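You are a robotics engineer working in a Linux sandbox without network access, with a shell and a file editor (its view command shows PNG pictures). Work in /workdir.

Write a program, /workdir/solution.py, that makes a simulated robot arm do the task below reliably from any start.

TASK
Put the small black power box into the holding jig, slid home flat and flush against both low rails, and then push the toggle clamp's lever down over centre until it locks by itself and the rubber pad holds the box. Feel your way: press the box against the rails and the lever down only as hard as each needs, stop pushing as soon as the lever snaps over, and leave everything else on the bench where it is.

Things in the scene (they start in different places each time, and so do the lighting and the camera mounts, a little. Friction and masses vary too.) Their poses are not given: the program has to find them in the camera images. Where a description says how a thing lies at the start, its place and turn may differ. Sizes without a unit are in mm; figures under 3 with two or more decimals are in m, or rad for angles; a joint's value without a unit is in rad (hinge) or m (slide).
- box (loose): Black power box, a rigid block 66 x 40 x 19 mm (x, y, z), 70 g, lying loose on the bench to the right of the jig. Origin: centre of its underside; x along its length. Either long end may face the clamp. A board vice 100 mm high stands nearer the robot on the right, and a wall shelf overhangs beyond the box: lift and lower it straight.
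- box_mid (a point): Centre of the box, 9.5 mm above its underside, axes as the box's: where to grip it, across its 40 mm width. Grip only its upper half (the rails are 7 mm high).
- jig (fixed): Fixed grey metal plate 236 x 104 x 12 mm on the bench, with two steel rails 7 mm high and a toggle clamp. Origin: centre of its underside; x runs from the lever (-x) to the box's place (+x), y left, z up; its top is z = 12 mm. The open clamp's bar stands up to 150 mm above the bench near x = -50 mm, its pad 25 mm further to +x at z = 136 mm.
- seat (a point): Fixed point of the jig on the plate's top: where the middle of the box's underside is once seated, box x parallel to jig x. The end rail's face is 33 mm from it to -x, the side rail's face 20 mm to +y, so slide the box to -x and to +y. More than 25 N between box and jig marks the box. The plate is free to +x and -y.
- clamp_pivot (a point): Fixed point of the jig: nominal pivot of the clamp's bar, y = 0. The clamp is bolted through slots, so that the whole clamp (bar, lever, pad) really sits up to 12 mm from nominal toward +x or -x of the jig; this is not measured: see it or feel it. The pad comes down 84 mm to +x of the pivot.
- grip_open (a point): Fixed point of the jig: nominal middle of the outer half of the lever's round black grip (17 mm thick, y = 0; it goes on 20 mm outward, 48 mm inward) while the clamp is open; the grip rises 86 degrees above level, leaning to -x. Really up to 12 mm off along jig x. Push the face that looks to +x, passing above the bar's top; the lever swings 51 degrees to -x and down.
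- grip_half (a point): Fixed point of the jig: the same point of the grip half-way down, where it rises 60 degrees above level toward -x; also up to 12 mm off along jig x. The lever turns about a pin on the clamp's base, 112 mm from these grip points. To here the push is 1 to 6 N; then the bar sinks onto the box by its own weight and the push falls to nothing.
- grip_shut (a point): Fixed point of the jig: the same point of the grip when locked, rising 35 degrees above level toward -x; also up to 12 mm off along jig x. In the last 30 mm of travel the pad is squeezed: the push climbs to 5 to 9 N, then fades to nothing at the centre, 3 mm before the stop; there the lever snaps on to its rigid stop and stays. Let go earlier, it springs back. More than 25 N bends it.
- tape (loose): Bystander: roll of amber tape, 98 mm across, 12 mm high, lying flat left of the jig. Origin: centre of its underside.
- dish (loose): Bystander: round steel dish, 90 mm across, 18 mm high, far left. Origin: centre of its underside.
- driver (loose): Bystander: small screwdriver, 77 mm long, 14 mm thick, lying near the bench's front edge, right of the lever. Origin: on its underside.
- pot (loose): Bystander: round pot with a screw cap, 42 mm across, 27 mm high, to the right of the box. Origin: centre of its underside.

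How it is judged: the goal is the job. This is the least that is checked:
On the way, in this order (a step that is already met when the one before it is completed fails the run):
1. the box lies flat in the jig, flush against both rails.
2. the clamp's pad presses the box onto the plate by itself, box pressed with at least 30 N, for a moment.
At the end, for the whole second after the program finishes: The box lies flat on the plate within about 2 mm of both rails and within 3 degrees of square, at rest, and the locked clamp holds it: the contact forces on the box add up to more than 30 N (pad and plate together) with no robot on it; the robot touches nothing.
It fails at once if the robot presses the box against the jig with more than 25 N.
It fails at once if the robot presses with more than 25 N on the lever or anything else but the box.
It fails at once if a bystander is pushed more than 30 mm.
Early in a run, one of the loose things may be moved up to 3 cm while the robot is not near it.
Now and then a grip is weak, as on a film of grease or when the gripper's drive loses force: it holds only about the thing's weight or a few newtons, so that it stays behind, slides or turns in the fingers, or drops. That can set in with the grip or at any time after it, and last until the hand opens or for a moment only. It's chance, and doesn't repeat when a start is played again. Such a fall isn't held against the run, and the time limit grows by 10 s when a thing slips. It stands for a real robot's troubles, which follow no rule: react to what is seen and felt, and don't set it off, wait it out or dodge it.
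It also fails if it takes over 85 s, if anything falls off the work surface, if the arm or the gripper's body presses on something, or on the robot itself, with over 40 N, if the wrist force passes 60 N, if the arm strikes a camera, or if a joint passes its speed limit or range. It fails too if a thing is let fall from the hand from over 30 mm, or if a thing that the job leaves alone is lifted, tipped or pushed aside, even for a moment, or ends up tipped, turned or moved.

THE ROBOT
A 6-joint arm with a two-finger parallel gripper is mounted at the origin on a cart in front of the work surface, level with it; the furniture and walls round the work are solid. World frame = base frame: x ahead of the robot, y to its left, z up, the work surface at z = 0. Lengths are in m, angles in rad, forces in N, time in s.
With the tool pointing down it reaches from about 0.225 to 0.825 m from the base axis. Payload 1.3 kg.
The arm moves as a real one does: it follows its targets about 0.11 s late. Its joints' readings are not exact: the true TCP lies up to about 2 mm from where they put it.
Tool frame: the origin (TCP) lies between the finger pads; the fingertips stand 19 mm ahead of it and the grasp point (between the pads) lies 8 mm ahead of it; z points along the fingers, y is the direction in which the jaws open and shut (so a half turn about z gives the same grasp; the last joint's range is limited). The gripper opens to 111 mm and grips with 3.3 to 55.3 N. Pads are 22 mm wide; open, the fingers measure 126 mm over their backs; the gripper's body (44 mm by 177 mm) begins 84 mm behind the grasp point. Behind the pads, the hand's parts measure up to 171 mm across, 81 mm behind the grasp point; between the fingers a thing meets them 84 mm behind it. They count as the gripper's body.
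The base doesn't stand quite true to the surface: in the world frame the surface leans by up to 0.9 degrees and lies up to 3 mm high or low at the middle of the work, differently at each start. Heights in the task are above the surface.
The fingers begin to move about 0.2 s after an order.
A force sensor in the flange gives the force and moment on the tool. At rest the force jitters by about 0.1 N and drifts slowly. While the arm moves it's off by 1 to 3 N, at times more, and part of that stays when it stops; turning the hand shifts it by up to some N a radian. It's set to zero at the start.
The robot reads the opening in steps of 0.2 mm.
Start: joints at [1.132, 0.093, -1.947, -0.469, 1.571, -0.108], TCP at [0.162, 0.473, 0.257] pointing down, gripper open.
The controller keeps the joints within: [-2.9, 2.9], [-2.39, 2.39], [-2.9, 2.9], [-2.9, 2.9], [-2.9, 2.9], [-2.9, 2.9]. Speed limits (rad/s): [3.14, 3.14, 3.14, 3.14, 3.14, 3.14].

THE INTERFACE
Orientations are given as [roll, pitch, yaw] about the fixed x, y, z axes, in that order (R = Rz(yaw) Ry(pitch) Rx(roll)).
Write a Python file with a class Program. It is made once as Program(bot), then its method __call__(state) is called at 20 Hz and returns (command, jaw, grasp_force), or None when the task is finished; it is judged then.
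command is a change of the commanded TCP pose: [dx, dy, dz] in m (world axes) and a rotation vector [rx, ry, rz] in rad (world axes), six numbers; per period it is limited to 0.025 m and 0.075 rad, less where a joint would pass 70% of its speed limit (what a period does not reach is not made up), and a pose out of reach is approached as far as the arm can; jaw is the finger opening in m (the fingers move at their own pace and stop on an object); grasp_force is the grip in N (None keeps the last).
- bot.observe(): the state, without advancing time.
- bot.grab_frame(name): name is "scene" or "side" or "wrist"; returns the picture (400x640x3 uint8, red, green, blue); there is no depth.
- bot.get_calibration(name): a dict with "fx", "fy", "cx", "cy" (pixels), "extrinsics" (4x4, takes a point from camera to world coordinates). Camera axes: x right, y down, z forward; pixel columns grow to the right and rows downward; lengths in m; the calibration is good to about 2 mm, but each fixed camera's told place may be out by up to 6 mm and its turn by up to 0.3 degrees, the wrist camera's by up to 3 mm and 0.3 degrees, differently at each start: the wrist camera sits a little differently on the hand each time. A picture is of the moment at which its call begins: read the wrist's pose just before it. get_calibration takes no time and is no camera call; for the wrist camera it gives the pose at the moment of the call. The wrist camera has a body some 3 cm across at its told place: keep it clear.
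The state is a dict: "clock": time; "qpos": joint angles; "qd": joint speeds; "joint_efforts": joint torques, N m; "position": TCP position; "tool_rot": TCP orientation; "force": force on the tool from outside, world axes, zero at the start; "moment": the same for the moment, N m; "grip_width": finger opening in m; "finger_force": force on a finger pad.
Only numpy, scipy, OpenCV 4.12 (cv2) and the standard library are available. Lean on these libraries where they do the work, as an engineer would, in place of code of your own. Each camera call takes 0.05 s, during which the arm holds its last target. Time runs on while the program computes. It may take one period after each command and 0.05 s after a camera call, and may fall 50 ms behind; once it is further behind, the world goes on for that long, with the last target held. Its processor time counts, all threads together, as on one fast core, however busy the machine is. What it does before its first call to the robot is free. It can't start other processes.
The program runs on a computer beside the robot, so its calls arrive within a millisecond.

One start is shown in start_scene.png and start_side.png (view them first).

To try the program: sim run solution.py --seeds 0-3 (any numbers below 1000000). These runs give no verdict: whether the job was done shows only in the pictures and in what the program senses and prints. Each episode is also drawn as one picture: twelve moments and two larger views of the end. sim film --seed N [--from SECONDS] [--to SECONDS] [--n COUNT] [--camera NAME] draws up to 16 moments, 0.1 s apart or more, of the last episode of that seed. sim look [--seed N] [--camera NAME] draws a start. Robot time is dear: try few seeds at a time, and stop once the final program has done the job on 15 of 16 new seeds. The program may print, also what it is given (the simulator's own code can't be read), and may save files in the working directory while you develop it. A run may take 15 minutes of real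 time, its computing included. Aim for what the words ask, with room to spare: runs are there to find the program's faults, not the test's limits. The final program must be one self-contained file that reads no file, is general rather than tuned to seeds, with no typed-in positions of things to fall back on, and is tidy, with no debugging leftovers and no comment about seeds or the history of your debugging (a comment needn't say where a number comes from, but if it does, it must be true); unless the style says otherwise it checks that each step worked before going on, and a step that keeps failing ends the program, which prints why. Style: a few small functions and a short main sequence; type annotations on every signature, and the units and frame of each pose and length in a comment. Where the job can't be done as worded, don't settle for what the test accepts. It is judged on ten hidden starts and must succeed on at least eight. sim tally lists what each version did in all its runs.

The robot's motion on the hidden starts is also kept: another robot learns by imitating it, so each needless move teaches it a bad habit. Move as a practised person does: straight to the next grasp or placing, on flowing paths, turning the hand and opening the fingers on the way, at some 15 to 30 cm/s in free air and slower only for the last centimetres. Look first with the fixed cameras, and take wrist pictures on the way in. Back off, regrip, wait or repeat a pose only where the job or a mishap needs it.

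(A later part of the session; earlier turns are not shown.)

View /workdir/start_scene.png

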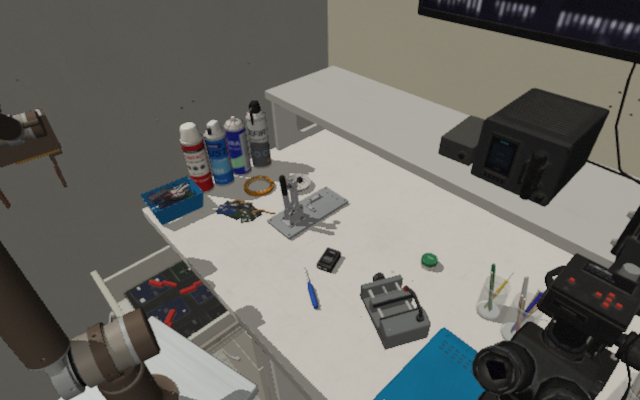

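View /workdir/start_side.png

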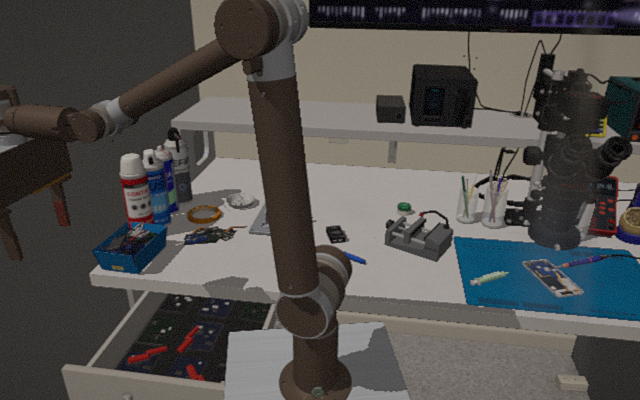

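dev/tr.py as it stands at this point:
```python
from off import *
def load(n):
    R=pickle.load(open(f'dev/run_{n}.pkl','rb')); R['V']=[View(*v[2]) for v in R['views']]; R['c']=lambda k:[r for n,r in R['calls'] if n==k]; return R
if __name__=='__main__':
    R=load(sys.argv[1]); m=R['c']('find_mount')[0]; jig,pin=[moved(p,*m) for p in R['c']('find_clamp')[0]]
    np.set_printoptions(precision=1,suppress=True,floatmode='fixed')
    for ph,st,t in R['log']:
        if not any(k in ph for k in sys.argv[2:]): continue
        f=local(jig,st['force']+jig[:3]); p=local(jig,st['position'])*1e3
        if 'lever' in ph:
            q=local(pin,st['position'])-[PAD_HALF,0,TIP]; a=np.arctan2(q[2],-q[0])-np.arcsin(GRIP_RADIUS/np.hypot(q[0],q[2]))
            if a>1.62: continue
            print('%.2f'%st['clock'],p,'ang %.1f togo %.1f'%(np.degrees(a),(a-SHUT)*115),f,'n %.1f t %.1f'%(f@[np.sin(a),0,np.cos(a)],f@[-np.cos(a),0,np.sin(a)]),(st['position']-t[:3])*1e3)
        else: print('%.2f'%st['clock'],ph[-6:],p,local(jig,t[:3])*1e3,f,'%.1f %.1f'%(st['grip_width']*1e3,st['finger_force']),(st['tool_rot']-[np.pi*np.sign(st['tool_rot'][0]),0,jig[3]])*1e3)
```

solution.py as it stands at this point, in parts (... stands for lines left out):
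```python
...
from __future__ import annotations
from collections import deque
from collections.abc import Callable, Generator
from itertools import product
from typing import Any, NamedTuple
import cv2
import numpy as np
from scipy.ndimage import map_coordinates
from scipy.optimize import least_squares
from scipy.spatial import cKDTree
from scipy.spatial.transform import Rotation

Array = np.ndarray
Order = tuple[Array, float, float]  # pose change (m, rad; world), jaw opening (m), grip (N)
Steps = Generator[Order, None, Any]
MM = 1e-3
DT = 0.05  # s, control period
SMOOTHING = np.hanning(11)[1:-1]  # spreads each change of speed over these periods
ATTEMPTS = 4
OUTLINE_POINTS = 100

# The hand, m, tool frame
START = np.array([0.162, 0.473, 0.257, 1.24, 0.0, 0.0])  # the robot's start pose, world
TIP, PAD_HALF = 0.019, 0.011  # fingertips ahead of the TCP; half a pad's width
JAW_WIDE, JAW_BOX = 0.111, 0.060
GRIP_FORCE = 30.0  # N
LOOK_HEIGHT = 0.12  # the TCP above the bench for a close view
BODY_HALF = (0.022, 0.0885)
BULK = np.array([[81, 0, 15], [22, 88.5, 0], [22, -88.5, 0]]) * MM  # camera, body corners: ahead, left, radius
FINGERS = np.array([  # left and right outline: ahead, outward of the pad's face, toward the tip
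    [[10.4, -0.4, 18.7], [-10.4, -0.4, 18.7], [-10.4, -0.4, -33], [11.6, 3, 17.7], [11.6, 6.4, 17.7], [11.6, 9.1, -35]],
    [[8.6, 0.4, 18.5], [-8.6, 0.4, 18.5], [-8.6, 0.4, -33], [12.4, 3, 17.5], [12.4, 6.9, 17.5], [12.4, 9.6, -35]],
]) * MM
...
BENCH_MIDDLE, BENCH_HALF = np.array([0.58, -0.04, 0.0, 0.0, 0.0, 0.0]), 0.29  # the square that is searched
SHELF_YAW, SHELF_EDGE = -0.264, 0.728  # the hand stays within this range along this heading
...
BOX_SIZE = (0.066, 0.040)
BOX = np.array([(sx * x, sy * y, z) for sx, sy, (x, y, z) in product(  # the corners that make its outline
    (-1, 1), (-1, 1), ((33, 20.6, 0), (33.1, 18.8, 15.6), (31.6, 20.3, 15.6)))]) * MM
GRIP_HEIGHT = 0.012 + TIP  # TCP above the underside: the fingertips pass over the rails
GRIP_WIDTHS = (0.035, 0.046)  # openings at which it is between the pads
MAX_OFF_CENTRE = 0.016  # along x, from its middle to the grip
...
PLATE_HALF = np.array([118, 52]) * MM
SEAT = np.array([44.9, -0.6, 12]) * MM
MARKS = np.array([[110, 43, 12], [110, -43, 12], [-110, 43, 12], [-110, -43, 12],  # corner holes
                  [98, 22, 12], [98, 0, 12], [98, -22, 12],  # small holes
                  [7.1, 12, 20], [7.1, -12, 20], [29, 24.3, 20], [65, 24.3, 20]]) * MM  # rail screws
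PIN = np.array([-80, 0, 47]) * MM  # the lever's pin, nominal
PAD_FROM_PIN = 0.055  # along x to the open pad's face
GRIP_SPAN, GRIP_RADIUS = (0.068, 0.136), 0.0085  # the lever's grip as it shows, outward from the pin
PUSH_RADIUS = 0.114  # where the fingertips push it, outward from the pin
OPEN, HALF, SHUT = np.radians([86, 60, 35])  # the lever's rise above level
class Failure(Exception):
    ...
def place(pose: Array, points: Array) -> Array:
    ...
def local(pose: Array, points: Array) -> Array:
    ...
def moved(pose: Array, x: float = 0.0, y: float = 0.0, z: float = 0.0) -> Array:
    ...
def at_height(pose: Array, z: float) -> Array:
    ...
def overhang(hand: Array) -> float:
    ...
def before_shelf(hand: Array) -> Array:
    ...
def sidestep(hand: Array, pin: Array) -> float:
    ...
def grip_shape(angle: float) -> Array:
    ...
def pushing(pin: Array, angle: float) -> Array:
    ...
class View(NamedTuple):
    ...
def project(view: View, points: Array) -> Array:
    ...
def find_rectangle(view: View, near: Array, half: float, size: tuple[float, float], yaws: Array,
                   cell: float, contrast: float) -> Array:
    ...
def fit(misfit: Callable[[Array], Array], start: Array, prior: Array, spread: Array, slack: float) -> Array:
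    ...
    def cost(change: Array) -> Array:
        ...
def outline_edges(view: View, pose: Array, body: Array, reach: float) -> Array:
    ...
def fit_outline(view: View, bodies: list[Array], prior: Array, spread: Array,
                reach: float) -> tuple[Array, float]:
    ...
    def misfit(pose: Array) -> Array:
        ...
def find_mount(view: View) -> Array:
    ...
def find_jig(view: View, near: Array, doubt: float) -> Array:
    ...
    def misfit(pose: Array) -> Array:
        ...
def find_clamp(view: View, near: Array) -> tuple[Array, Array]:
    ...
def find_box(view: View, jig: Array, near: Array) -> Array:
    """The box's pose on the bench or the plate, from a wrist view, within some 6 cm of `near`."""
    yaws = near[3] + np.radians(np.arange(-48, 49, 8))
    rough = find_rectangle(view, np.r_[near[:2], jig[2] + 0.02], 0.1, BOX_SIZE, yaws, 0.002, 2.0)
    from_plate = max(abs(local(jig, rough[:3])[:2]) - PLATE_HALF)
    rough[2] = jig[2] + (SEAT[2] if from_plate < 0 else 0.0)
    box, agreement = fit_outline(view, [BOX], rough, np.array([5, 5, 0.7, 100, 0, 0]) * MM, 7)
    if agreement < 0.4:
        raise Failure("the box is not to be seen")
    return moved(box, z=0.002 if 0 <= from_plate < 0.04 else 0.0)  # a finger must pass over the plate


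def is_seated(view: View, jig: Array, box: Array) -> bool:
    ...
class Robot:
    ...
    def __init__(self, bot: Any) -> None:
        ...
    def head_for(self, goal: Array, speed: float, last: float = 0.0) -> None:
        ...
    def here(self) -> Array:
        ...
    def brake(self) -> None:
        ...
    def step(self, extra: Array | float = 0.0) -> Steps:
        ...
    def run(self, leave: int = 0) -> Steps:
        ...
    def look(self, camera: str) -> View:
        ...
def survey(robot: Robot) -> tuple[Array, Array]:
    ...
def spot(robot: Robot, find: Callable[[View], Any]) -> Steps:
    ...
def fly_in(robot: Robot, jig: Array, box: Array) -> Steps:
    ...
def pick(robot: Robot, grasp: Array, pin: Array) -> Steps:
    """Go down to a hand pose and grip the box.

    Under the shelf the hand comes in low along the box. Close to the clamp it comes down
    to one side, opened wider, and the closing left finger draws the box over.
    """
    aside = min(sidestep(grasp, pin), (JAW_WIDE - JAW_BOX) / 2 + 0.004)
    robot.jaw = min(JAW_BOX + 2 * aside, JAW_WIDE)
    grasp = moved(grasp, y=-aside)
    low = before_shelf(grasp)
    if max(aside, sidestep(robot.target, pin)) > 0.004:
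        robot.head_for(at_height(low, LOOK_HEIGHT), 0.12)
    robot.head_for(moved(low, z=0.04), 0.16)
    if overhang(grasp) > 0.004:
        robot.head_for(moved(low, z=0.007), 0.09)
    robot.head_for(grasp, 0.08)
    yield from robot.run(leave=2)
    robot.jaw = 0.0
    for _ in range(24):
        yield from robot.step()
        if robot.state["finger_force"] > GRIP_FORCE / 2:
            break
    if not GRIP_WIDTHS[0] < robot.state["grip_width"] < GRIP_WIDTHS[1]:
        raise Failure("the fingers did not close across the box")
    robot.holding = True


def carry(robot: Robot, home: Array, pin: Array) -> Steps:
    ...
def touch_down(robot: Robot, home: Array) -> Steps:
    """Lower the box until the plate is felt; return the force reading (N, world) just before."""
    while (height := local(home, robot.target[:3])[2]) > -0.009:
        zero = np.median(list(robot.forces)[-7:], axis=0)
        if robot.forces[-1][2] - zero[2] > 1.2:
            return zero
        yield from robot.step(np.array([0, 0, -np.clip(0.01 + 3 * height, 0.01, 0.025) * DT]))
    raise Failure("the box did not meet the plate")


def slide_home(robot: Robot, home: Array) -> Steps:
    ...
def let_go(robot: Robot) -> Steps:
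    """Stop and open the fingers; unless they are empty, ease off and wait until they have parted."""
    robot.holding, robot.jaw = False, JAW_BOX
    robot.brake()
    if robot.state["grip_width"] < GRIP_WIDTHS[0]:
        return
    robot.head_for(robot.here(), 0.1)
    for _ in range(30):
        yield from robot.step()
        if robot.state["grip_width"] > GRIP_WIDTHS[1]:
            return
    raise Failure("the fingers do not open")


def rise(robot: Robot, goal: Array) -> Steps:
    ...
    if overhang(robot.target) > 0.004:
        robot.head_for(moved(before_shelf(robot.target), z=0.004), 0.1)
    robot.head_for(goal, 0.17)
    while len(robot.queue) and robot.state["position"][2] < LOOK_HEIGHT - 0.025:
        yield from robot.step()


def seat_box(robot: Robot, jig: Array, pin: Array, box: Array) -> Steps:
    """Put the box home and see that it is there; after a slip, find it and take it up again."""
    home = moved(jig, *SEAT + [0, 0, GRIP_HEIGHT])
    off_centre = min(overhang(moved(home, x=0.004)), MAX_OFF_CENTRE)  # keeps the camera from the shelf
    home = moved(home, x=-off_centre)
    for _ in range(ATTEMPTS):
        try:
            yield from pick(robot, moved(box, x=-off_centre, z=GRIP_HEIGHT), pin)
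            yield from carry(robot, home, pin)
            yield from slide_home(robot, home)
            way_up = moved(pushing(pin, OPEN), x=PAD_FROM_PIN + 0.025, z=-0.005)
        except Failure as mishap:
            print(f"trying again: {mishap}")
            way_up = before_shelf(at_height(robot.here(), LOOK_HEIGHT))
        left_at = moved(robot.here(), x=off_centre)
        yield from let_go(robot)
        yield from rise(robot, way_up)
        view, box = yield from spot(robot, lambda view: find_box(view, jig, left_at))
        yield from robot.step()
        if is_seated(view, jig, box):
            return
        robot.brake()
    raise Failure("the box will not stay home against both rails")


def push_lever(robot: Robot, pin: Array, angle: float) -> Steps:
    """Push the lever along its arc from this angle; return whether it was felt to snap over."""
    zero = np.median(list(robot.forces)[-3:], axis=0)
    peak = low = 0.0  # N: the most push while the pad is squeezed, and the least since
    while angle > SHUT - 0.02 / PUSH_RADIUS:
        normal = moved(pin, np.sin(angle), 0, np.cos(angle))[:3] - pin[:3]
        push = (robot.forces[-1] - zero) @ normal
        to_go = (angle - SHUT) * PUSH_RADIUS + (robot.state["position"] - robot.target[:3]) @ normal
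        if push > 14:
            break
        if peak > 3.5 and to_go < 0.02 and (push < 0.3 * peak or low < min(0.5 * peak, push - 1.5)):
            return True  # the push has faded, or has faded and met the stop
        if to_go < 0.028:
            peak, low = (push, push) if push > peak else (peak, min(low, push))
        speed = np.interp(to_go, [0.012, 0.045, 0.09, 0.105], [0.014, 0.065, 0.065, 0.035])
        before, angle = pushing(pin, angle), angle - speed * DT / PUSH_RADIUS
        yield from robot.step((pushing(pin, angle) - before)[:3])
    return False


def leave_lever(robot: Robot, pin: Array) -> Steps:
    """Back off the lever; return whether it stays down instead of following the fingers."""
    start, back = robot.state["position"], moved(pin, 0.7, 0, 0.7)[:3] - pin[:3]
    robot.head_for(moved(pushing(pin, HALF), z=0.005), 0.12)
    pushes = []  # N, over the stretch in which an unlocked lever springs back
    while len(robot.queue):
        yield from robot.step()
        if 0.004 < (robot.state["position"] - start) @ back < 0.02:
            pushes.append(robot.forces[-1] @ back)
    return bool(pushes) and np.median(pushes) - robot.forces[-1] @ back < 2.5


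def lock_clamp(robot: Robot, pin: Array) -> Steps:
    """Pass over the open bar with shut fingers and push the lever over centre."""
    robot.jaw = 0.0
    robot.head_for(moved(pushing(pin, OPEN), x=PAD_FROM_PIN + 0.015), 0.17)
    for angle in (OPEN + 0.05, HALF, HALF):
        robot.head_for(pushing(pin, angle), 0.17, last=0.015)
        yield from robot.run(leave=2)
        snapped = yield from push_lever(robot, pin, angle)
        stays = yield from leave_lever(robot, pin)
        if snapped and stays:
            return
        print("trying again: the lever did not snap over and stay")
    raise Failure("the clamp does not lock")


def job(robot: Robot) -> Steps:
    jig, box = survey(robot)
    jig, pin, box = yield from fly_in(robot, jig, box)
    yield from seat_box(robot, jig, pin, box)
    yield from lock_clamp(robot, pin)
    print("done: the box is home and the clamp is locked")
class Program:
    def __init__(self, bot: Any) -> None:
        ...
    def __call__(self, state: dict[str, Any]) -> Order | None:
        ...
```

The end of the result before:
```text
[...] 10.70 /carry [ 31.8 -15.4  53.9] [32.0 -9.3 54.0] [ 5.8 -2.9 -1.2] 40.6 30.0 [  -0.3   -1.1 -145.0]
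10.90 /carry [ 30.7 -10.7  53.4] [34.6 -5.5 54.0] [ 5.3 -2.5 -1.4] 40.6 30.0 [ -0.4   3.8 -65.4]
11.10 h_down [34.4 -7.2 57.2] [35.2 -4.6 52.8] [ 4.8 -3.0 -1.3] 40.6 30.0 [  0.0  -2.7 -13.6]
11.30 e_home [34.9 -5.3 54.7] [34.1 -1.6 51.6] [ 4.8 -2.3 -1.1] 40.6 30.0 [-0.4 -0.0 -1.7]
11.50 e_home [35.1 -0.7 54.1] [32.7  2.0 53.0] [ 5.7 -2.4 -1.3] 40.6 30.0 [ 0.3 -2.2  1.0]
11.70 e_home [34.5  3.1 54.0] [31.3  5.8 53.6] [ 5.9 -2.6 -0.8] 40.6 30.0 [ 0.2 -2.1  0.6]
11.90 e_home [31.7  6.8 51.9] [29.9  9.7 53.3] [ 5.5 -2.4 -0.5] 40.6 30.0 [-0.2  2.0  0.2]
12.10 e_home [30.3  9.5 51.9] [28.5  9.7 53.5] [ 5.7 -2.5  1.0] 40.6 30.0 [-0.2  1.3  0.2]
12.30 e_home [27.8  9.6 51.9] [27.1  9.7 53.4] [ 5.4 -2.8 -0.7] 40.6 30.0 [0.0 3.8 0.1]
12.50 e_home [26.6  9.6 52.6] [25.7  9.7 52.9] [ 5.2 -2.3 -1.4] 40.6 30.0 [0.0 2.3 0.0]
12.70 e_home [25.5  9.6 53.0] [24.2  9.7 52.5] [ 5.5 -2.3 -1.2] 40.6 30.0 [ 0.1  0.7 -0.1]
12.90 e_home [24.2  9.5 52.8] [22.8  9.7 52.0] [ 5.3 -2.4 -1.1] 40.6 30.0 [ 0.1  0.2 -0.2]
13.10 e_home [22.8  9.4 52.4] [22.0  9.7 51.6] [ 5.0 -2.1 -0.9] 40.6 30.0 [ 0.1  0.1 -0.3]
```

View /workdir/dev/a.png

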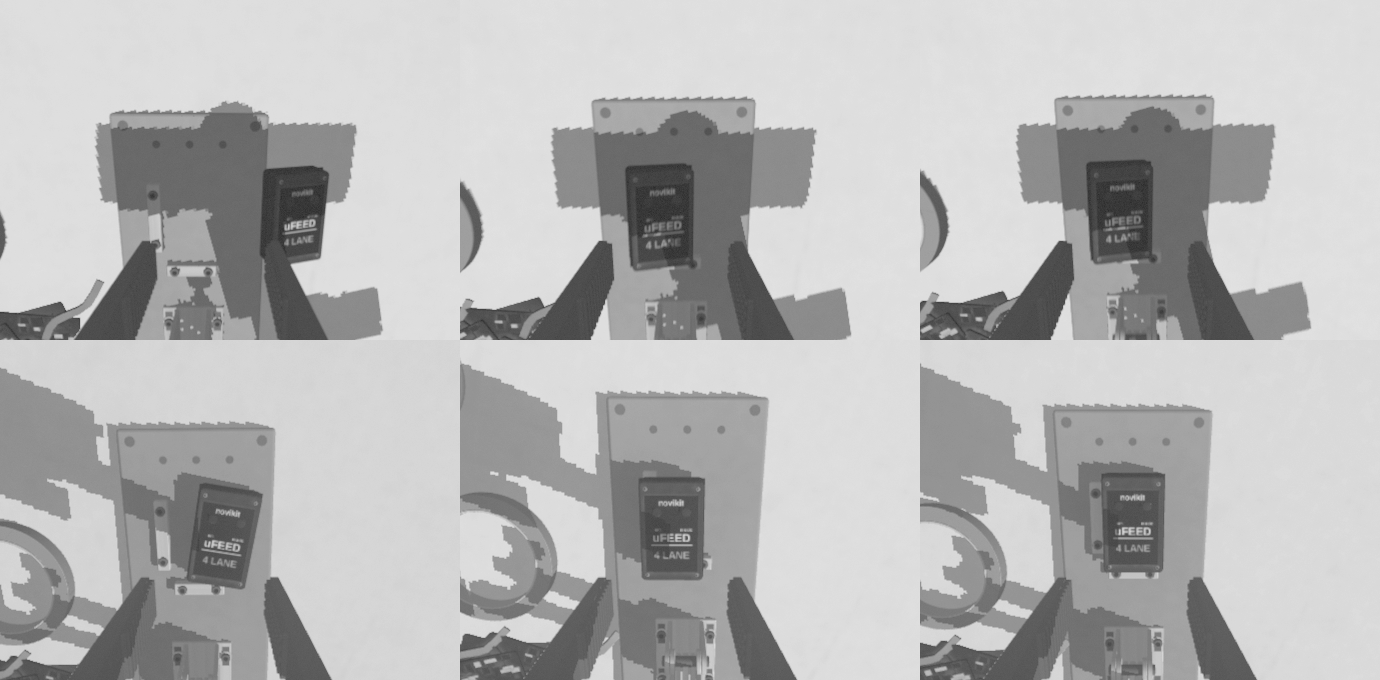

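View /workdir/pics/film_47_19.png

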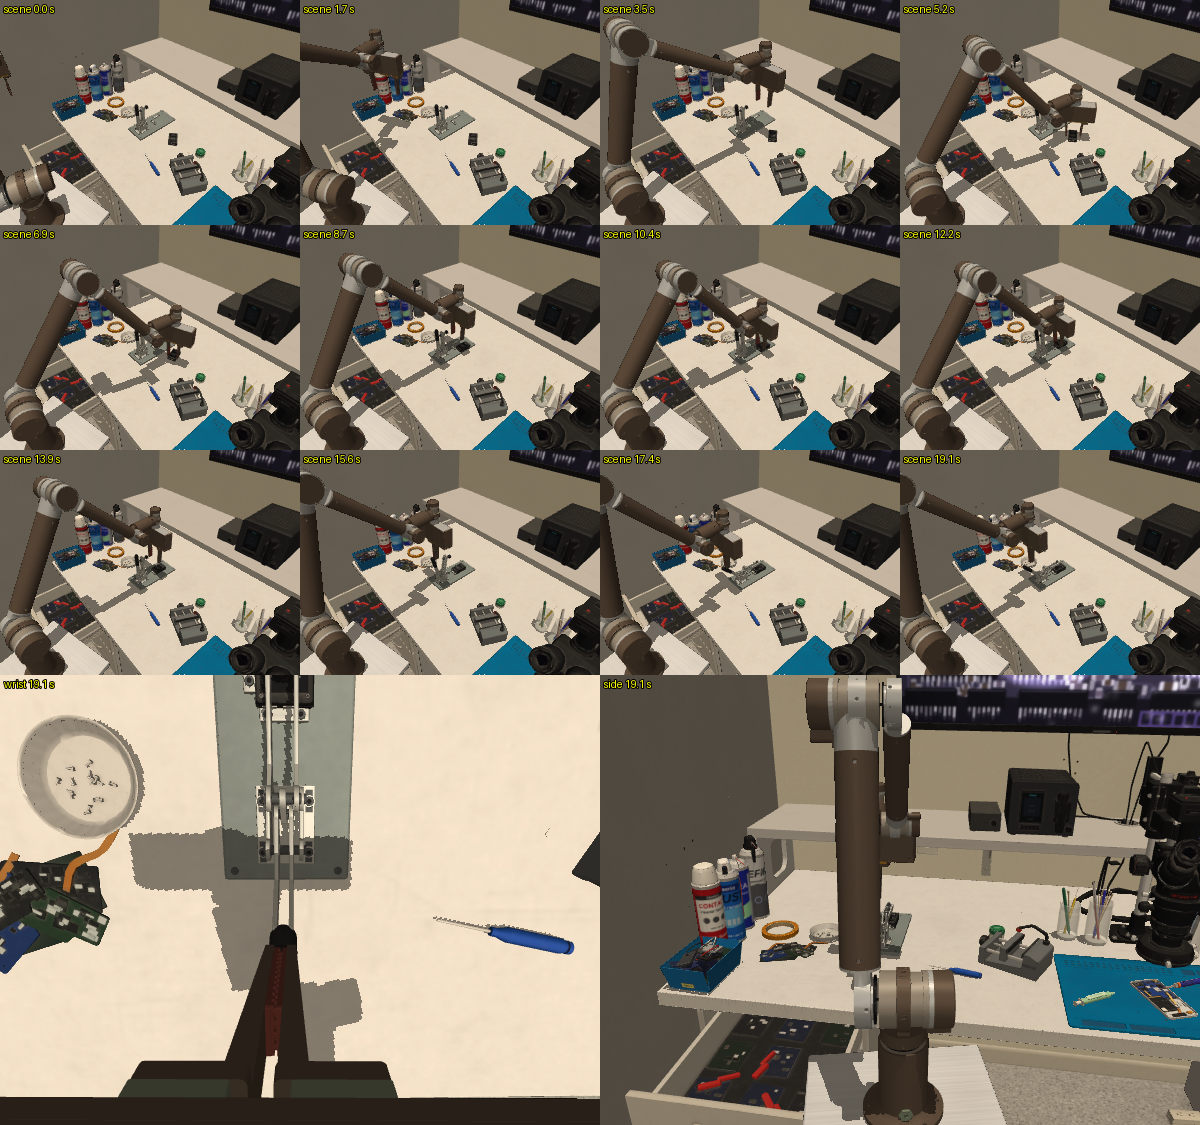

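```bash
cd /workdir; cat > dev/p3.py <<'E'
exec(open('dev/ed.py').read())
between("    for _ in range(24):","    if not GRIP_WIDTHS",'''    for _ in range(30):
        width = robot.state["grip_width"]
        yield from robot.step()
        if width < GRIP_WIDTHS[1] and width - robot.state["grip_width"] < 0.003:
            break
''')
rep('''        if robot.forces[-1][2] - zero[2] > 1.2:
''','''        if robot.forces[-1][2] - zero[2] > (1.2 if height < 0.002 else 4.0):  # higher up the arm still sways
''')
between("def seat_box(","def push_lever(",'''def put_home(robot: Robot, home: Array, pin: Array) -> Steps:
    """Take the held box to the hand pose that seats it; a box held askew is only laid on the free plate."""
    if robot.state["grip_width"] > BOX_SIZE[1] + 0.0015:
        beside = moved(home, 0.004, -0.012)
        yield from carry(robot, beside, pin)
        yield from touch_down(robot, beside)
        raise Failure("the box was askew in the fingers")
    yield from carry(robot, home, pin)
    yield from slide_home(robot, home)


def seat_box(robot: Robot, jig: Array, pin: Array, box: Array) -> Steps:
    """Put the box home and see that it is there; after a slip, find it and take it up again."""
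    home = moved(jig, *SEAT + [0, 0, GRIP_HEIGHT])
    off_centre = min(overhang(moved(home, x=0.004)), MAX_OFF_CENTRE)  # keeps the camera from the shelf
    for _ in range(ATTEMPTS):
        try:
            yield from pick(robot, moved(box, x=-off_centre, z=GRIP_HEIGHT), pin)
            yield from put_home(robot, moved(home, x=-off_centre), pin)
            way_up = moved(pushing(pin, OPEN), x=PAD_FROM_PIN + 0.025, z=-0.005)
        except Failure as mishap:
            print(f"trying again: {mishap}")
            way_up = before_shelf(at_height(robot.here(), LOOK_HEIGHT))
        left_at = moved(robot.here(), x=off_centre)
        yield from let_go(robot)
        yield from rise(robot, way_up)
        view, box = yield from spot(robot, lambda view: find_box(view, jig, left_at))
        yield from robot.step()
        if is_seated(view, jig, box):
            return
        robot.brake()
    raise Failure("the box will not stay home against both rails")


''')
rep("ATTEMPTS = 4","ATTEMPTS = 6")
rep('''        if push > 14:
            break
''','''        if push > 14 or (to_go < 0.008 and peak < 3):
            break  # jammed, or no squeeze where there should be one
''')
rep("peak > 3.5 and","peak > 3 and")
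between("def leave_lever(","def job(",'''def leave_lever(robot: Robot, pin: Array) -> Steps:
    """Ease off the lever and leave it; return whether it stayed down instead of following the fingers."""
    start, back = robot.state["position"], moved(pin, 0.7, 0, 0.7)[:3] - pin[:3]
    robot.head_for(moved(pushing(pin, SHUT), 0.019, 0, 0.019), 0.055)
    robot.head_for(moved(pushing(pin, HALF), z=0.005), 0.09)
    near, far = [], []  # pushes, N: where an unlocked lever springs after the fingers, and beyond
    while len(robot.queue):
        yield from robot.step()
        if (backed := (robot.state["position"] - start) @ back) > 0.002:
            (near if backed < 0.012 else far).append(robot.forces[-1] @ back)
    return bool(near and far) and np.median(near) - np.median(far[-6:]) < 2.2


def lock_clamp(robot: Robot, pin: Array) -> Steps:
    """Pass over the open bar with shut fingers and push the lever over centre."""
    robot.jaw, snapped = 0.0, False
    robot.head_for(moved(pushing(pin, OPEN), x=PAD_FROM_PIN + 0.015), 0.17)
    for angle in (OPEN + 0.05, HALF, HALF):
        robot.head_for(pushing(pin, angle), 0.17, last=0.015)
        yield from robot.run(leave=2)
        snapped |= yield from push_lever(robot, pin, angle)
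        if (yield from leave_lever(robot, pin)) and snapped:
            return
        print("trying again: the lever did not snap over and stay")
    raise Failure("the clamp does not lock")


''')
rep("jig[2] + 0.02], 0.1, BOX_SIZE, yaws, 0.002, 2.0)","jig[2] + 0.02], 0.12, BOX_SIZE, yaws, 0.0025, 2.0)")
rep("within some 6 cm","within some 7 cm")
open('solution.py','w').write(s)
E
python3 dev/p3.py; sed -i 's/SHUT+.06/SHUT+.03/' dev/fault.py
(cat solution.py; echo "DROP_Y=[-.10]"; cat dev/fault.py dev/hook.py) > dev/t.py; python3 dev/t.py && sim run dev/t.py --seeds 18,21 | grep -v "find_jig\|survey"
python3 - <<'E'
import sys; sys.path.insert(0,'dev')
from tr import *
L=load('141f84')['log']; t=np.array([s['clock'] for p,s,_ in L]); P=np.array([s['position'] for p,s,_ in L])
v=np.linalg.norm(np.diff(P,axis=0),axis=1)/np.diff(t); print(np.round(v[:110]*100).astype(int)); print([(round(a,2),round(b,2)) for a,b in zip(t,np.diff(t)) if b>.06])
q=np.array([abs(s['qd']) for p,s,_ in L]); print(t[q.max(1).argmax()],q.max(0))
E
```

```text
seed 18: ran (26.3 s)
  peaks (forces smoothed over 0.04 s; joint_speed as a share of its limit): {'wrist_N': 8.23, 'joint_speed': 0.2}
  printed:
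    0.00 fly_in [0.1638 0.4681 0.2474]
       find_clamp (array([ 0.5748,  0.059 ,  0.0053, -0.2547,  0.    , -0.0001]), array([ 0.5057,  0.0763,  0.0523, -0.2547,  0.    , -0.0001])) 119 ms
       find_box [ 0.5566 -0.0773  0.0043 -0.0827  0.      0.    ] 72 ms
       find_mount [ 0.0028 -0.0005 -0.0033] 52 ms
    3.80 seat_box/pick [ 0.5598 -0.0995  0.1413]
    5.40 seat_box/put_home/carry [ 0.56   -0.0781  0.0327]
    INJECT drop at [ 0.0516 -0.0942  0.0559]
    trying again: the box slipped out of the fingers
    6.90 seat_box/rise [0.6188 0.0286 0.0585]
       find_box [ 0.6057 -0.0237  0.0046 -0.2539  0.      0.    ] 95 ms
    7.50 seat_box [0.6197 0.0328 0.1001]
    7.60 seat_box/pick [0.6201 0.0319 0.1109]
    9.25 seat_box/put_home/carry [ 0.6063 -0.024   0.0362]
    10.50 seat_box/put_home/touch_down [0.624  0.0249 0.0576]
    trying again: the box was askew in the fingers
    11.05 seat_box/let_go [0.6267 0.0279 0.0485]
    11.35 seat_box/rise [0.6256 0.0303 0.046 ]
       find_box [ 0.629   0.0287  0.016  -0.2608  0.      0.    ] 84 ms
    11.95 seat_box [0.6265 0.0286 0.0982]
    12.05 seat_box/pick [0.6274 0.0286 0.1101]
    13.45 seat_box/put_home/carry [0.6296 0.0283 0.0478]
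    14.20 seat_box/put_home/slide_home/touch_down [0.6238 0.0357 0.0549]
    14.80 seat_box/put_home/slide_home [0.6244 0.0408 0.0478]
    16.00 seat_box/let_go [0.6222 0.0481 0.0485]
    16.30 seat_box/rise [0.6205 0.0529 0.0471]
       find_box [ 0.6211  0.0471  0.0159 -0.2556  0.      0.    ] 84 ms
    16.90 seat_box [0.6127 0.0472 0.1006]
    gaps to the rails -0.2 and 0.1 mm, turn -0.1 deg
    17.00 lock_clamp [0.6102 0.0454 0.1153]
    17.95 lock_clamp/push_lever [0.5281 0.0692 0.1829]
    INJECT early release
    20.25 lock_clamp/leave_lever [0.4401 0.0913 0.1496]
    trying again: the lever did not snap over and stay
    21.40 lock_clamp [0.4699 0.0854 0.1762]
    21.80 lock_clamp/push_lever/push_lever [0.4725 0.085  0.1745]
    23.70 lock_clamp/leave_lever [0.4296 0.0965 0.1389]
    done: the box is home and the clamp is locked
    25.00  [0.4708 0.0849 0.1764]
    saved 99f0cf
seed 21: ran (23.65 s)
  peaks (forces smoothed over 0.04 s; joint_speed as a share of its limit): {'wrist_N': 7.72, 'joint_speed': 0.22}
  printed:
    0.00 fly_in [0.1585 0.4723 0.2497]
       find_clamp (array([ 0.6024, -0.0259,  0.0028, -0.2458,  0.0006, -0.0004]), array([ 0.5283, -0.0053,  0.0499, -0.2458,  0.0006, -0.0004])) 128 ms
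       find_box [ 0.6253 -0.1876  0.0039 -0.2653  0.      0.    ] 68 ms
       find_mount [ 0.0003 -0.0007 -0.0016] 32 ms
    3.95 seat_box/pick [ 0.6041 -0.149   0.1396]
    5.60 seat_box/put_home/carry [ 0.6206 -0.1871  0.0339]
    INJECT drop at [ 0.041  -0.0944  0.0526]
    trying again: the box slipped out of the fingers
    7.50 seat_box/rise [ 0.6395 -0.0557  0.0576]
       find_box [ 0.6309 -0.1101  0.0039 -0.2411  0.      0.    ] 80 ms
    8.10 seat_box [ 0.6403 -0.054   0.0999]
    8.20 seat_box/pick [ 0.6407 -0.0558  0.1109]
    9.85 seat_box/put_home/carry [ 0.6262 -0.1086  0.0356]
    11.10 seat_box/put_home/touch_down [ 0.6445 -0.0539  0.058 ]
    trying again: the box was askew in the fingers
    11.70 seat_box/let_go [ 0.6465 -0.0577  0.0469]
    12.00 seat_box/rise [ 0.6458 -0.0568  0.0453]
       find_box [ 0.6536 -0.0589  0.0142 -0.254   0.      0.    ] 72 ms
    12.70 seat_box [ 0.6372 -0.0556  0.0978]
    12.80 seat_box/pick [ 0.6386 -0.0557  0.1099]
    14.20 seat_box/put_home/carry [ 0.6485 -0.0571  0.0456]
    15.25 seat_box/put_home/slide_home/touch_down [ 0.6429 -0.0427  0.0555]
    15.95 seat_box/put_home/slide_home [ 0.6449 -0.0422  0.0456]
    16.85 seat_box/let_go [ 0.6419 -0.0353  0.0461]
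    17.15 seat_box/rise [ 0.6404 -0.0305  0.0445]
       find_box [ 0.6472 -0.0377  0.0145 -0.2457  0.      0.    ] 64 ms
    17.75 seat_box [ 0.6329 -0.0349  0.0964]
    gaps to the rails -0.1 and -0.1 mm, turn -0.1 deg
    17.85 lock_clamp [ 0.6314 -0.0327  0.1108]
    18.85 lock_clamp/push_lever [ 0.5479 -0.0142  0.1825]
    INJECT early release
    21.20 lock_clamp/leave_lever [0.4577 0.0119 0.1465]
    done: the box is home and the clamp is locked
    22.35  [0.4909 0.0032 0.1756]
    saved 1ef519
seed 18 drawn, picture: /workdir/pics/film_49_18.png
seed 21 drawn, picture: /workdir/pics/film_49_21.png
2 run
[ 2  4  1  3  6 16 19 21 26 27 28 28 28 28 28 28 28 28 28 28 28 28 28 28 28 28 28 28 28 28 28 28 28 28 28 28 28 28 28 28 28 26 24 22 20 18 17 17 17 17 18 17 15
 14 13 13 13 13 16 20 20 19 19 19 17 15 16 20 19 19 19 19 18 13  6  6  6  4  3  9 11  9  8 11 14 14 14 14 12 11 10  9  9  8  8  8  7  6  5  3  2  1  0  0  0  0
  0  0  0  0]
[(np.float64(0.0), np.float64(0.1)), (np.float64(2.6), np.float64(0.1)), (np.float64(3.75), np.float64(0.1)), (np.float64(7.95), np.float64(0.1)), (np.float64(12.95), np.float64(0.1))]
10.25 [0.6068 0.3674 0.6014 0.5717 0.4339 0.7094]
```

```bash
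cd /workdir; python3 dev/tr.py 1ef519 lever | awk '$1>21.0'; echo; python3 dev/tr.py 99f0cf lever | awk '$1>23.4'; python3 dev/tr.py 141f84 pick carry rise| awk '$1>7.1 && $1<10.3' | awk 'NR%2'
```

View /workdir/pics/film_49_21.png

```text
21.05 [-146.3    2.2  148.2] ang 41.4 togo 12.9 [ 5.6 -0.7  4.6] n 7.1 t -1.2 [ 5.2 -1.0  6.5]
21.10 [-147.2    2.2  147.4] ang 40.8 togo 11.6 [ 6.2 -0.8  4.2] n 7.2 t -2.0 [ 4.7 -0.9  6.3]
21.15 [-148.5    2.2  146.3] ang 39.9 togo 9.9 [ 5.7 -0.8  3.0] n 6.0 t -2.5 [ 3.9 -0.7  5.7]
21.20 [-149.9    2.2  145.1] ang 39.0 togo 8.1 [ 5.9 -0.8  1.9] n 5.1 t -3.4 [ 2.5 -0.4  4.4]
21.25 [-151.4    2.2  143.8] ang 38.1 togo 6.2 [ 5.1 -1.0  1.0] n 3.9 t -3.5 [0.9 0.0 3.0]
21.30 [-153.0    2.0  142.5] ang 37.1 togo 4.2 [ 2.8 -1.3  0.7] n 2.2 t -1.8 [-1.1  0.4  1.3]
21.35 [-154.5    1.9  141.3] ang 36.2 togo 2.4 [ 0.0 -2.1  0.1] n 0.1 t 0.1 [-3.3  0.8 -0.7]
21.40 [-154.6    1.8  140.9] ang 36.0 togo 2.0 [ 0.0 -1.9  0.1] n 0.1 t 0.0 [-4.5  1.1 -2.1]
21.45 [-154.4    1.6  141.0] ang 36.1 togo 2.1 [ 0.1 -1.6  0.5] n 0.4 t 0.2 [-5.8  1.2 -3.6]
21.50 [-154.8    1.6  140.4] ang 35.7 togo 1.5 [-0.2 -2.0 -0.1] n -0.2 t 0.1 [-7.9  1.7 -5.8]
21.55 [-154.2    1.6  140.7] ang 36.0 togo 2.0 [-0.4 -2.1 -0.3] n -0.5 t 0.2 [-9.1  2.0 -7.3]
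21.60 [-152.0    1.9  142.6] ang 37.4 togo 4.8 [-0.3 -2.2 -0.0] n -0.2 t 0.2 [-8.8  2.2 -7.3]
21.65 [-149.3    2.4  144.9] ang 39.2 togo 8.3 [ 0.3 -1.7  0.5] n 0.6 t 0.1 [-7.9  2.5 -6.9]
21.70 [-146.9    2.7  147.0] ang 40.7 togo 11.5 [-0.5 -1.4  0.4] n 0.0 t 0.6 [-7.4  2.7 -6.8]
21.75 [-144.6    3.1  149.0] ang 42.3 togo 14.6 [-0.1 -1.4  0.3] n 0.1 t 0.3 [-7.2  3.1 -6.8]
21.80 [-142.3    3.4  151.0] ang 43.8 togo 17.6 [ 0.1 -1.7  0.1] n 0.2 t -0.0 [-7.3  3.3 -7.0]
21.85 [-139.8    3.3  153.1] ang 45.4 togo 20.8 [ 0.3 -1.2 -0.1] n 0.1 t -0.3 [-7.7  3.3 -7.3]
21.90 [-137.3    3.1  155.3] ang 47.1 togo 24.2 [ 0.9 -1.0 -0.0] n 0.6 t -0.6 [-8.2  3.3 -7.7]
21.95 [-134.6    2.9  157.7] ang 48.9 togo 27.9 [ 0.5 -1.8 -0.7] n -0.1 t -0.9 [-8.6  3.2 -7.9]
22.00 [-131.6    2.7  160.4] ang 50.9 togo 32.0 [-0.3 -1.4 -0.7] n -0.7 t -0.4 [-8.6  3.0 -7.7]
22.05 [-128.4    2.5  163.4] ang 53.1 togo 36.3 [ 0.5 -1.7 -0.1] n 0.3 t -0.4 [-8.1  2.7 -6.9]
22.10 [-125.1    2.4  166.5] ang 55.3 togo 40.7 [ 0.3 -1.9  0.6] n 0.6 t 0.3 [-6.9  2.2 -5.5]
22.15 [-122.0    2.2  169.3] ang 57.3 togo 44.8 [ 0.0 -2.7  0.5] n 0.3 t 0.4 [-5.2  1.6 -3.8]
22.20 [-119.4    2.0  171.4] ang 58.9 togo 48.0 [-0.1 -2.1  0.2] n 0.0 t 0.2 [-3.4  1.0 -2.3]
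22.25 [-117.6    1.8  172.8] ang 60.1 togo 50.3 [ 0.2 -1.9 -0.2] n 0.0 t -0.3 [-2.0  0.4 -1.1]
22.30 [-116.4    1.8  173.8] ang 60.8 togo 51.8 [ 0.5 -1.6 -0.2] n 0.3 t -0.4 [-0.9  0.1 -0.2]

23.45 [-144.6   -2.1  144.3] ang 38.6 togo 7.3 [9.7 0.9 0.3] n 6.3 t -7.4 [ 6.0 -3.1  9.1]
23.50 [-145.3   -2.1  143.7] ang 38.2 togo 6.4 [8.7 1.2 0.5] n 5.7 t -6.5 [ 5.8 -3.0  9.1]
23.55 [-146.2   -2.0  142.7] ang 37.5 togo 5.1 [8.4 1.1 0.7] n 5.7 t -6.2 [ 5.3 -2.9  8.6]
23.60 [-147.7   -1.9  141.4] ang 36.5 togo 3.1 [6.8 0.6 0.8] n 4.7 t -5.0 [ 4.3 -2.5  7.9]
23.65 [-149.9   -1.5  139.4] ang 35.1 togo 0.1 [4.3 0.4 1.2] n 3.5 t -2.8 [ 2.6 -1.6  6.4]
23.70 [-152.8    0.2  136.8] ang 33.3 togo -3.5 [3.0 1.8 0.9] n 2.4 t -2.1 [0.3 0.7 3.9]
23.75 [-152.6    0.4  136.7] ang 33.2 togo -3.6 [3.5 0.9 2.3] n 3.8 t -1.7 [0.3 0.9 3.5]
23.80 [-152.4    0.4  136.2] ang 33.1 togo -3.8 [2.7 0.9 3.6] n 4.5 t -0.3 [0.1 1.0 2.6]
23.85 [-152.2    0.4  135.9] ang 33.0 togo -4.0 [2.5 1.2 4.5] n 5.1 t 0.3 [-0.4  1.1  1.5]
23.90 [-152.2    0.4  135.7] ang 33.0 togo -4.1 [2.0 1.2 4.7] n 5.1 t 0.9 [-1.5  1.4  0.1]
23.95 [-152.1    0.3  135.6] ang 32.9 togo -4.2 [2.4 1.3 5.1] n 5.6 t 0.8 [-3.0  1.8 -1.6]
24.00 [-152.2    0.3  135.6] ang 32.9 togo -4.2 [2.8 1.5 5.4] n 6.0 t 0.6 [-4.8  2.2 -3.5]
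24.05 [-152.1    0.3  135.6] ang 32.9 togo -4.2 [2.3 1.1 4.5] n 5.0 t 0.5 [-6.5  2.7 -5.5]
24.10 [-151.7    0.5  135.8] ang 33.1 togo -3.8 [2.3 1.3 2.5] n 3.3 t -0.5 [-7.9  3.2 -7.4]
24.15 [-151.1    0.7  136.1] ang 33.4 togo -3.2 [ 2.8  1.7 -0.2] n 1.4 t -2.5 [-9.2  3.8 -9.0]
24.20 [-149.7    1.1  137.2] ang 34.2 togo -1.6 [ 2.5  1.8 -0.6] n 0.9 t -2.4 [ -9.6   4.2 -10.0]
24.25 [-147.1    1.5  139.2] ang 35.8 togo 1.7 [ 2.2  1.8 -0.4] n 1.0 t -2.0 [ -8.8   4.4 -10.0]
24.30 [-144.4    1.4  141.2] ang 37.5 togo 5.0 [ 2.1  1.8 -0.0] n 1.3 t -1.6 [ -8.1   4.2 -10.1]
24.35 [-141.9    0.9  143.1] ang 39.0 togo 8.1 [ 2.4  2.0 -1.1] n 0.6 t -2.6 [ -7.8   3.6 -10.2]
24.40 [-139.3    0.5  145.7] ang 40.9 togo 11.8 [ 2.7  2.1 -0.9] n 1.1 t -2.7 [-7.6  3.1 -9.9]
24.45 [-136.7    0.3  148.5] ang 42.9 togo 15.8 [ 2.7  2.2 -0.3] n 1.6 t -2.2 [-7.5  2.9 -9.4]
24.50 [-134.1    0.1  151.3] ang 44.8 togo 19.6 [ 2.9  1.0 -0.1] n 2.0 t -2.1 [-7.7  2.7 -9.0]
24.55 [-131.5   -0.1  154.1] ang 46.7 togo 23.5 [ 2.4  2.0 -1.0] n 1.1 t -2.4 [-8.2  2.7 -8.9]
24.60 [-128.8   -0.2  156.9] ang 48.7 togo 27.5 [ 2.1  1.3 -0.8] n 1.1 t -2.0 [-8.5  2.6 -8.7]
24.65 [-125.7   -0.4  159.9] ang 50.8 togo 31.8 [ 2.4  1.7 -0.3] n 1.7 t -1.8 [-8.5  2.5 -8.3]
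24.70 [-122.6   -0.5  162.8] ang 53.0 togo 36.1 [ 2.5  1.6 -0.4] n 1.7 t -1.8 [-8.0  2.2 -7.5]
24.75 [-119.4   -0.5  165.6] ang 55.1 togo 40.3 [3.4 1.8 0.3] n 3.0 t -1.7 [-6.9  1.9 -6.3]
24.80 [-116.4   -0.6  168.3] ang 57.0 togo 44.2 [2.5 2.5 0.3] n 2.3 t -1.1 [-5.3  1.4 -4.8]
24.85 [-113.9   -0.6  170.7] ang 58.7 togo 47.6 [ 3.0  2.4 -0.5] n 2.3 t -2.0 [-3.5  0.9 -3.0]
24.90 [-111.9   -0.6  172.5] ang 60.0 togo 50.1 [ 3.3  2.3 -0.8] n 2.4 t -2.3 [-1.9  0.5 -1.4]
24.95 [-110.7   -0.6  173.7] ang 60.8 togo 51.8 [ 3.2  1.8 -0.7] n 2.5 t -2.2 [-0.8  0.2 -0.3]
7.15 /carry [ 32.0 -36.7  55.4] [ 34.8 -24.4  54.0] [ 1.7 -0.8 -0.4] 46.5 0.0 [  0.7  -1.9 -17.2]
7.25 /carry [ 34.2 -25.1  55.1] [ 36.2 -17.5  54.0] [2.0 0.1 0.1] 44.4 0.0 [  5.5  -1.1 -11.1]
7.35 x/rise [ 35.9 -19.2  54.7] [ 37.4 -12.0  54.2] [ 2.5 -0.9 -0.3] 30.7 0.0 [ 1.5 -0.3 -8.1]
7.45 x/rise [ 37.2 -13.6  54.6] [ 37.7 -10.3  56.6] [ 2.5 -0.7 -0.4] 15.2 0.0 [ 1.9 -0.0 -5.3]
7.55 x/rise [ 37.7 -10.7  55.3] [ 37.4 -11.5  64.5] [ 2.2 -0.6 -0.3] 2.4 0.0 [ 1.2  1.2 -3.5]
7.65 x/rise [ 36.0 -11.2  55.0] [ 36.9 -13.4  77.8] [ 2.6 -0.8 -1.0] 12.3 0.0 [-0.4 11.3 -4.1]
7.75 x/rise [ 34.9 -11.2  64.6] [ 36.3 -15.7  93.3] [ 1.4 -1.3 -1.1] 27.5 0.0 [-0.7 13.5 -3.0]
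7.85 x/rise [ 36.5 -12.1  83.0] [ 35.8 -17.7 106.6] [ 3.4 -0.9 -1.3] 43.2 0.0 [ 0.2  4.7 -1.9]
8.05 x/pick [ 36.7 -15.9 109.1] [ 35.5 -19.1 115.7] [ 3.1 -0.9  0.9] 59.6 0.0 [ 0.3 -0.9 -3.2]
8.15 x/pick [ 35.5 -17.3 112.9] [ 35.1 -20.5 114.9] [ 2.7 -1.2 -0.1] 60.0 0.0 [ 0.2  2.3 -4.2]
8.25 x/pick [ 35.7 -18.8 115.1] [ 34.1 -24.4 108.4] [ 2.4 -0.9 -0.3] 60.0 0.0 [ 0.3  0.4 -6.1]
8.35 x/pick [ 36.7 -21.8 115.1] [ 32.4 -30.5  97.6] [ 2.1 -0.6 -1.1] 60.0 0.0 [  0.7  -4.4 -10.8]
8.45 x/pick [ 38.2 -27.3 112.9] [ 31.0 -35.8  86.2] [ 1.7 -0.9  0.6] 60.0 0.0 [  0.8 -18.5 -19.8]
8.55 x/pick [ 33.8 -33.9  97.2] [ 30.4 -38.2  76.6] [ 1.9 -1.2 -0.8] 60.0 0.0 [  0.1  -7.2 -31.3]
8.65 x/pick [ 32.2 -38.5  84.7] [ 30.2 -38.6  68.4] [ 2.2 -1.2 -0.1] 60.0 0.0 [ -0.6  -4.2 -39.3]
8.75 x/pick [ 31.5 -40.8  74.4] [ 30.2 -38.6  60.4] [ 1.9 -0.9 -0.3] 60.0 0.0 [ -1.0  -2.3 -43.3]
8.85 x/pick [ 31.2 -40.8  65.5] [ 30.2 -38.6  52.8] [ 2.5 -0.8 -0.1] 60.0 0.0 [ -0.8  -1.4 -43.6]
8.95 x/pick [ 30.9 -39.8  57.1] [ 30.3 -38.6  47.3] [ 1.7 -1.2 -0.1] 60.0 0.0 [ -0.8  -0.5 -42.1]
9.05 x/pick [ 30.5 -38.1  50.2] [ 30.3 -38.6  44.8] [ 3.4 -0.9 -0.5] 60.0 0.0 [  1.1   0.6 -40.2]
9.15 x/pick [ 30.5 -39.5  46.3] [ 30.3 -38.6  44.4] [ 2.4 -1.3 -0.1] 60.0 0.0 [ -1.2   0.7 -41.5]
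9.25 x/pick [ 30.7 -39.3  45.2] [ 30.3 -38.6  44.4] [ 2.3 -0.6 -0.1] 60.0 0.0 [ -1.9  -0.1 -41.1]
9.35 x/pick [ 30.9 -38.4  45.2] [ 30.3 -38.6  44.4] [ 2.7 -1.0 -0.4] 56.6 0.0 [  1.3  -0.7 -40.6]
9.45 x/pick [ 30.9 -38.8  45.1] [ 30.3 -38.6  44.4] [ 2.2 -1.1 -0.4] 42.8 0.0 [ -0.2  -0.7 -40.9]
9.55 /carry [ 30.9 -38.6  45.1] [ 30.3 -38.6  44.9] [ 2.2 -1.1 -0.1] 40.2 30.0 [  1.2  -0.6 -40.9]
9.65 /carry [ 30.8 -38.5  45.1] [ 30.3 -38.6  47.3] [ 2.3 -1.1 -0.4] 40.2 30.0 [  0.8  -0.7 -40.7]
9.75 /carry [ 30.8 -38.6  45.1] [ 30.5 -37.9  51.0] [ 2.6 -0.9 -0.1] 40.2 30.0 [  0.8  -0.4 -40.8]
9.85 /carry [ 29.8 -38.6  45.1] [ 31.4 -34.3  53.5] [ 3.2 -1.1  1.3] 40.2 30.0 [  0.7   5.0 -41.3]
9.95 /carry [ 27.8 -38.3  45.6] [ 33.0 -28.0  54.0] [ 2.1 -1.5 -0.3] 40.2 30.0 [ -1.9  12.6 -40.8]
10.05 /carry [ 28.7 -37.7  47.2] [ 34.8 -20.9  54.0] [ 1.7 -1.7 -1.3] 40.2 30.0 [-14.4  13.2 -35.1]
10.15 /carry [ 32.4 -37.2  50.4] [ 36.4 -14.4  54.0] [ 1.6 -5.3 -1.6] 40.2 30.0 [-20.9   7.7 -31.3]
10.25 /carry [ 35.5 -22.6  53.4] [37.8 -8.9 54.0] [ 2.9  3.1 -1.6] 40.2 30.0 [ 20.6   4.3 -40.1]
```

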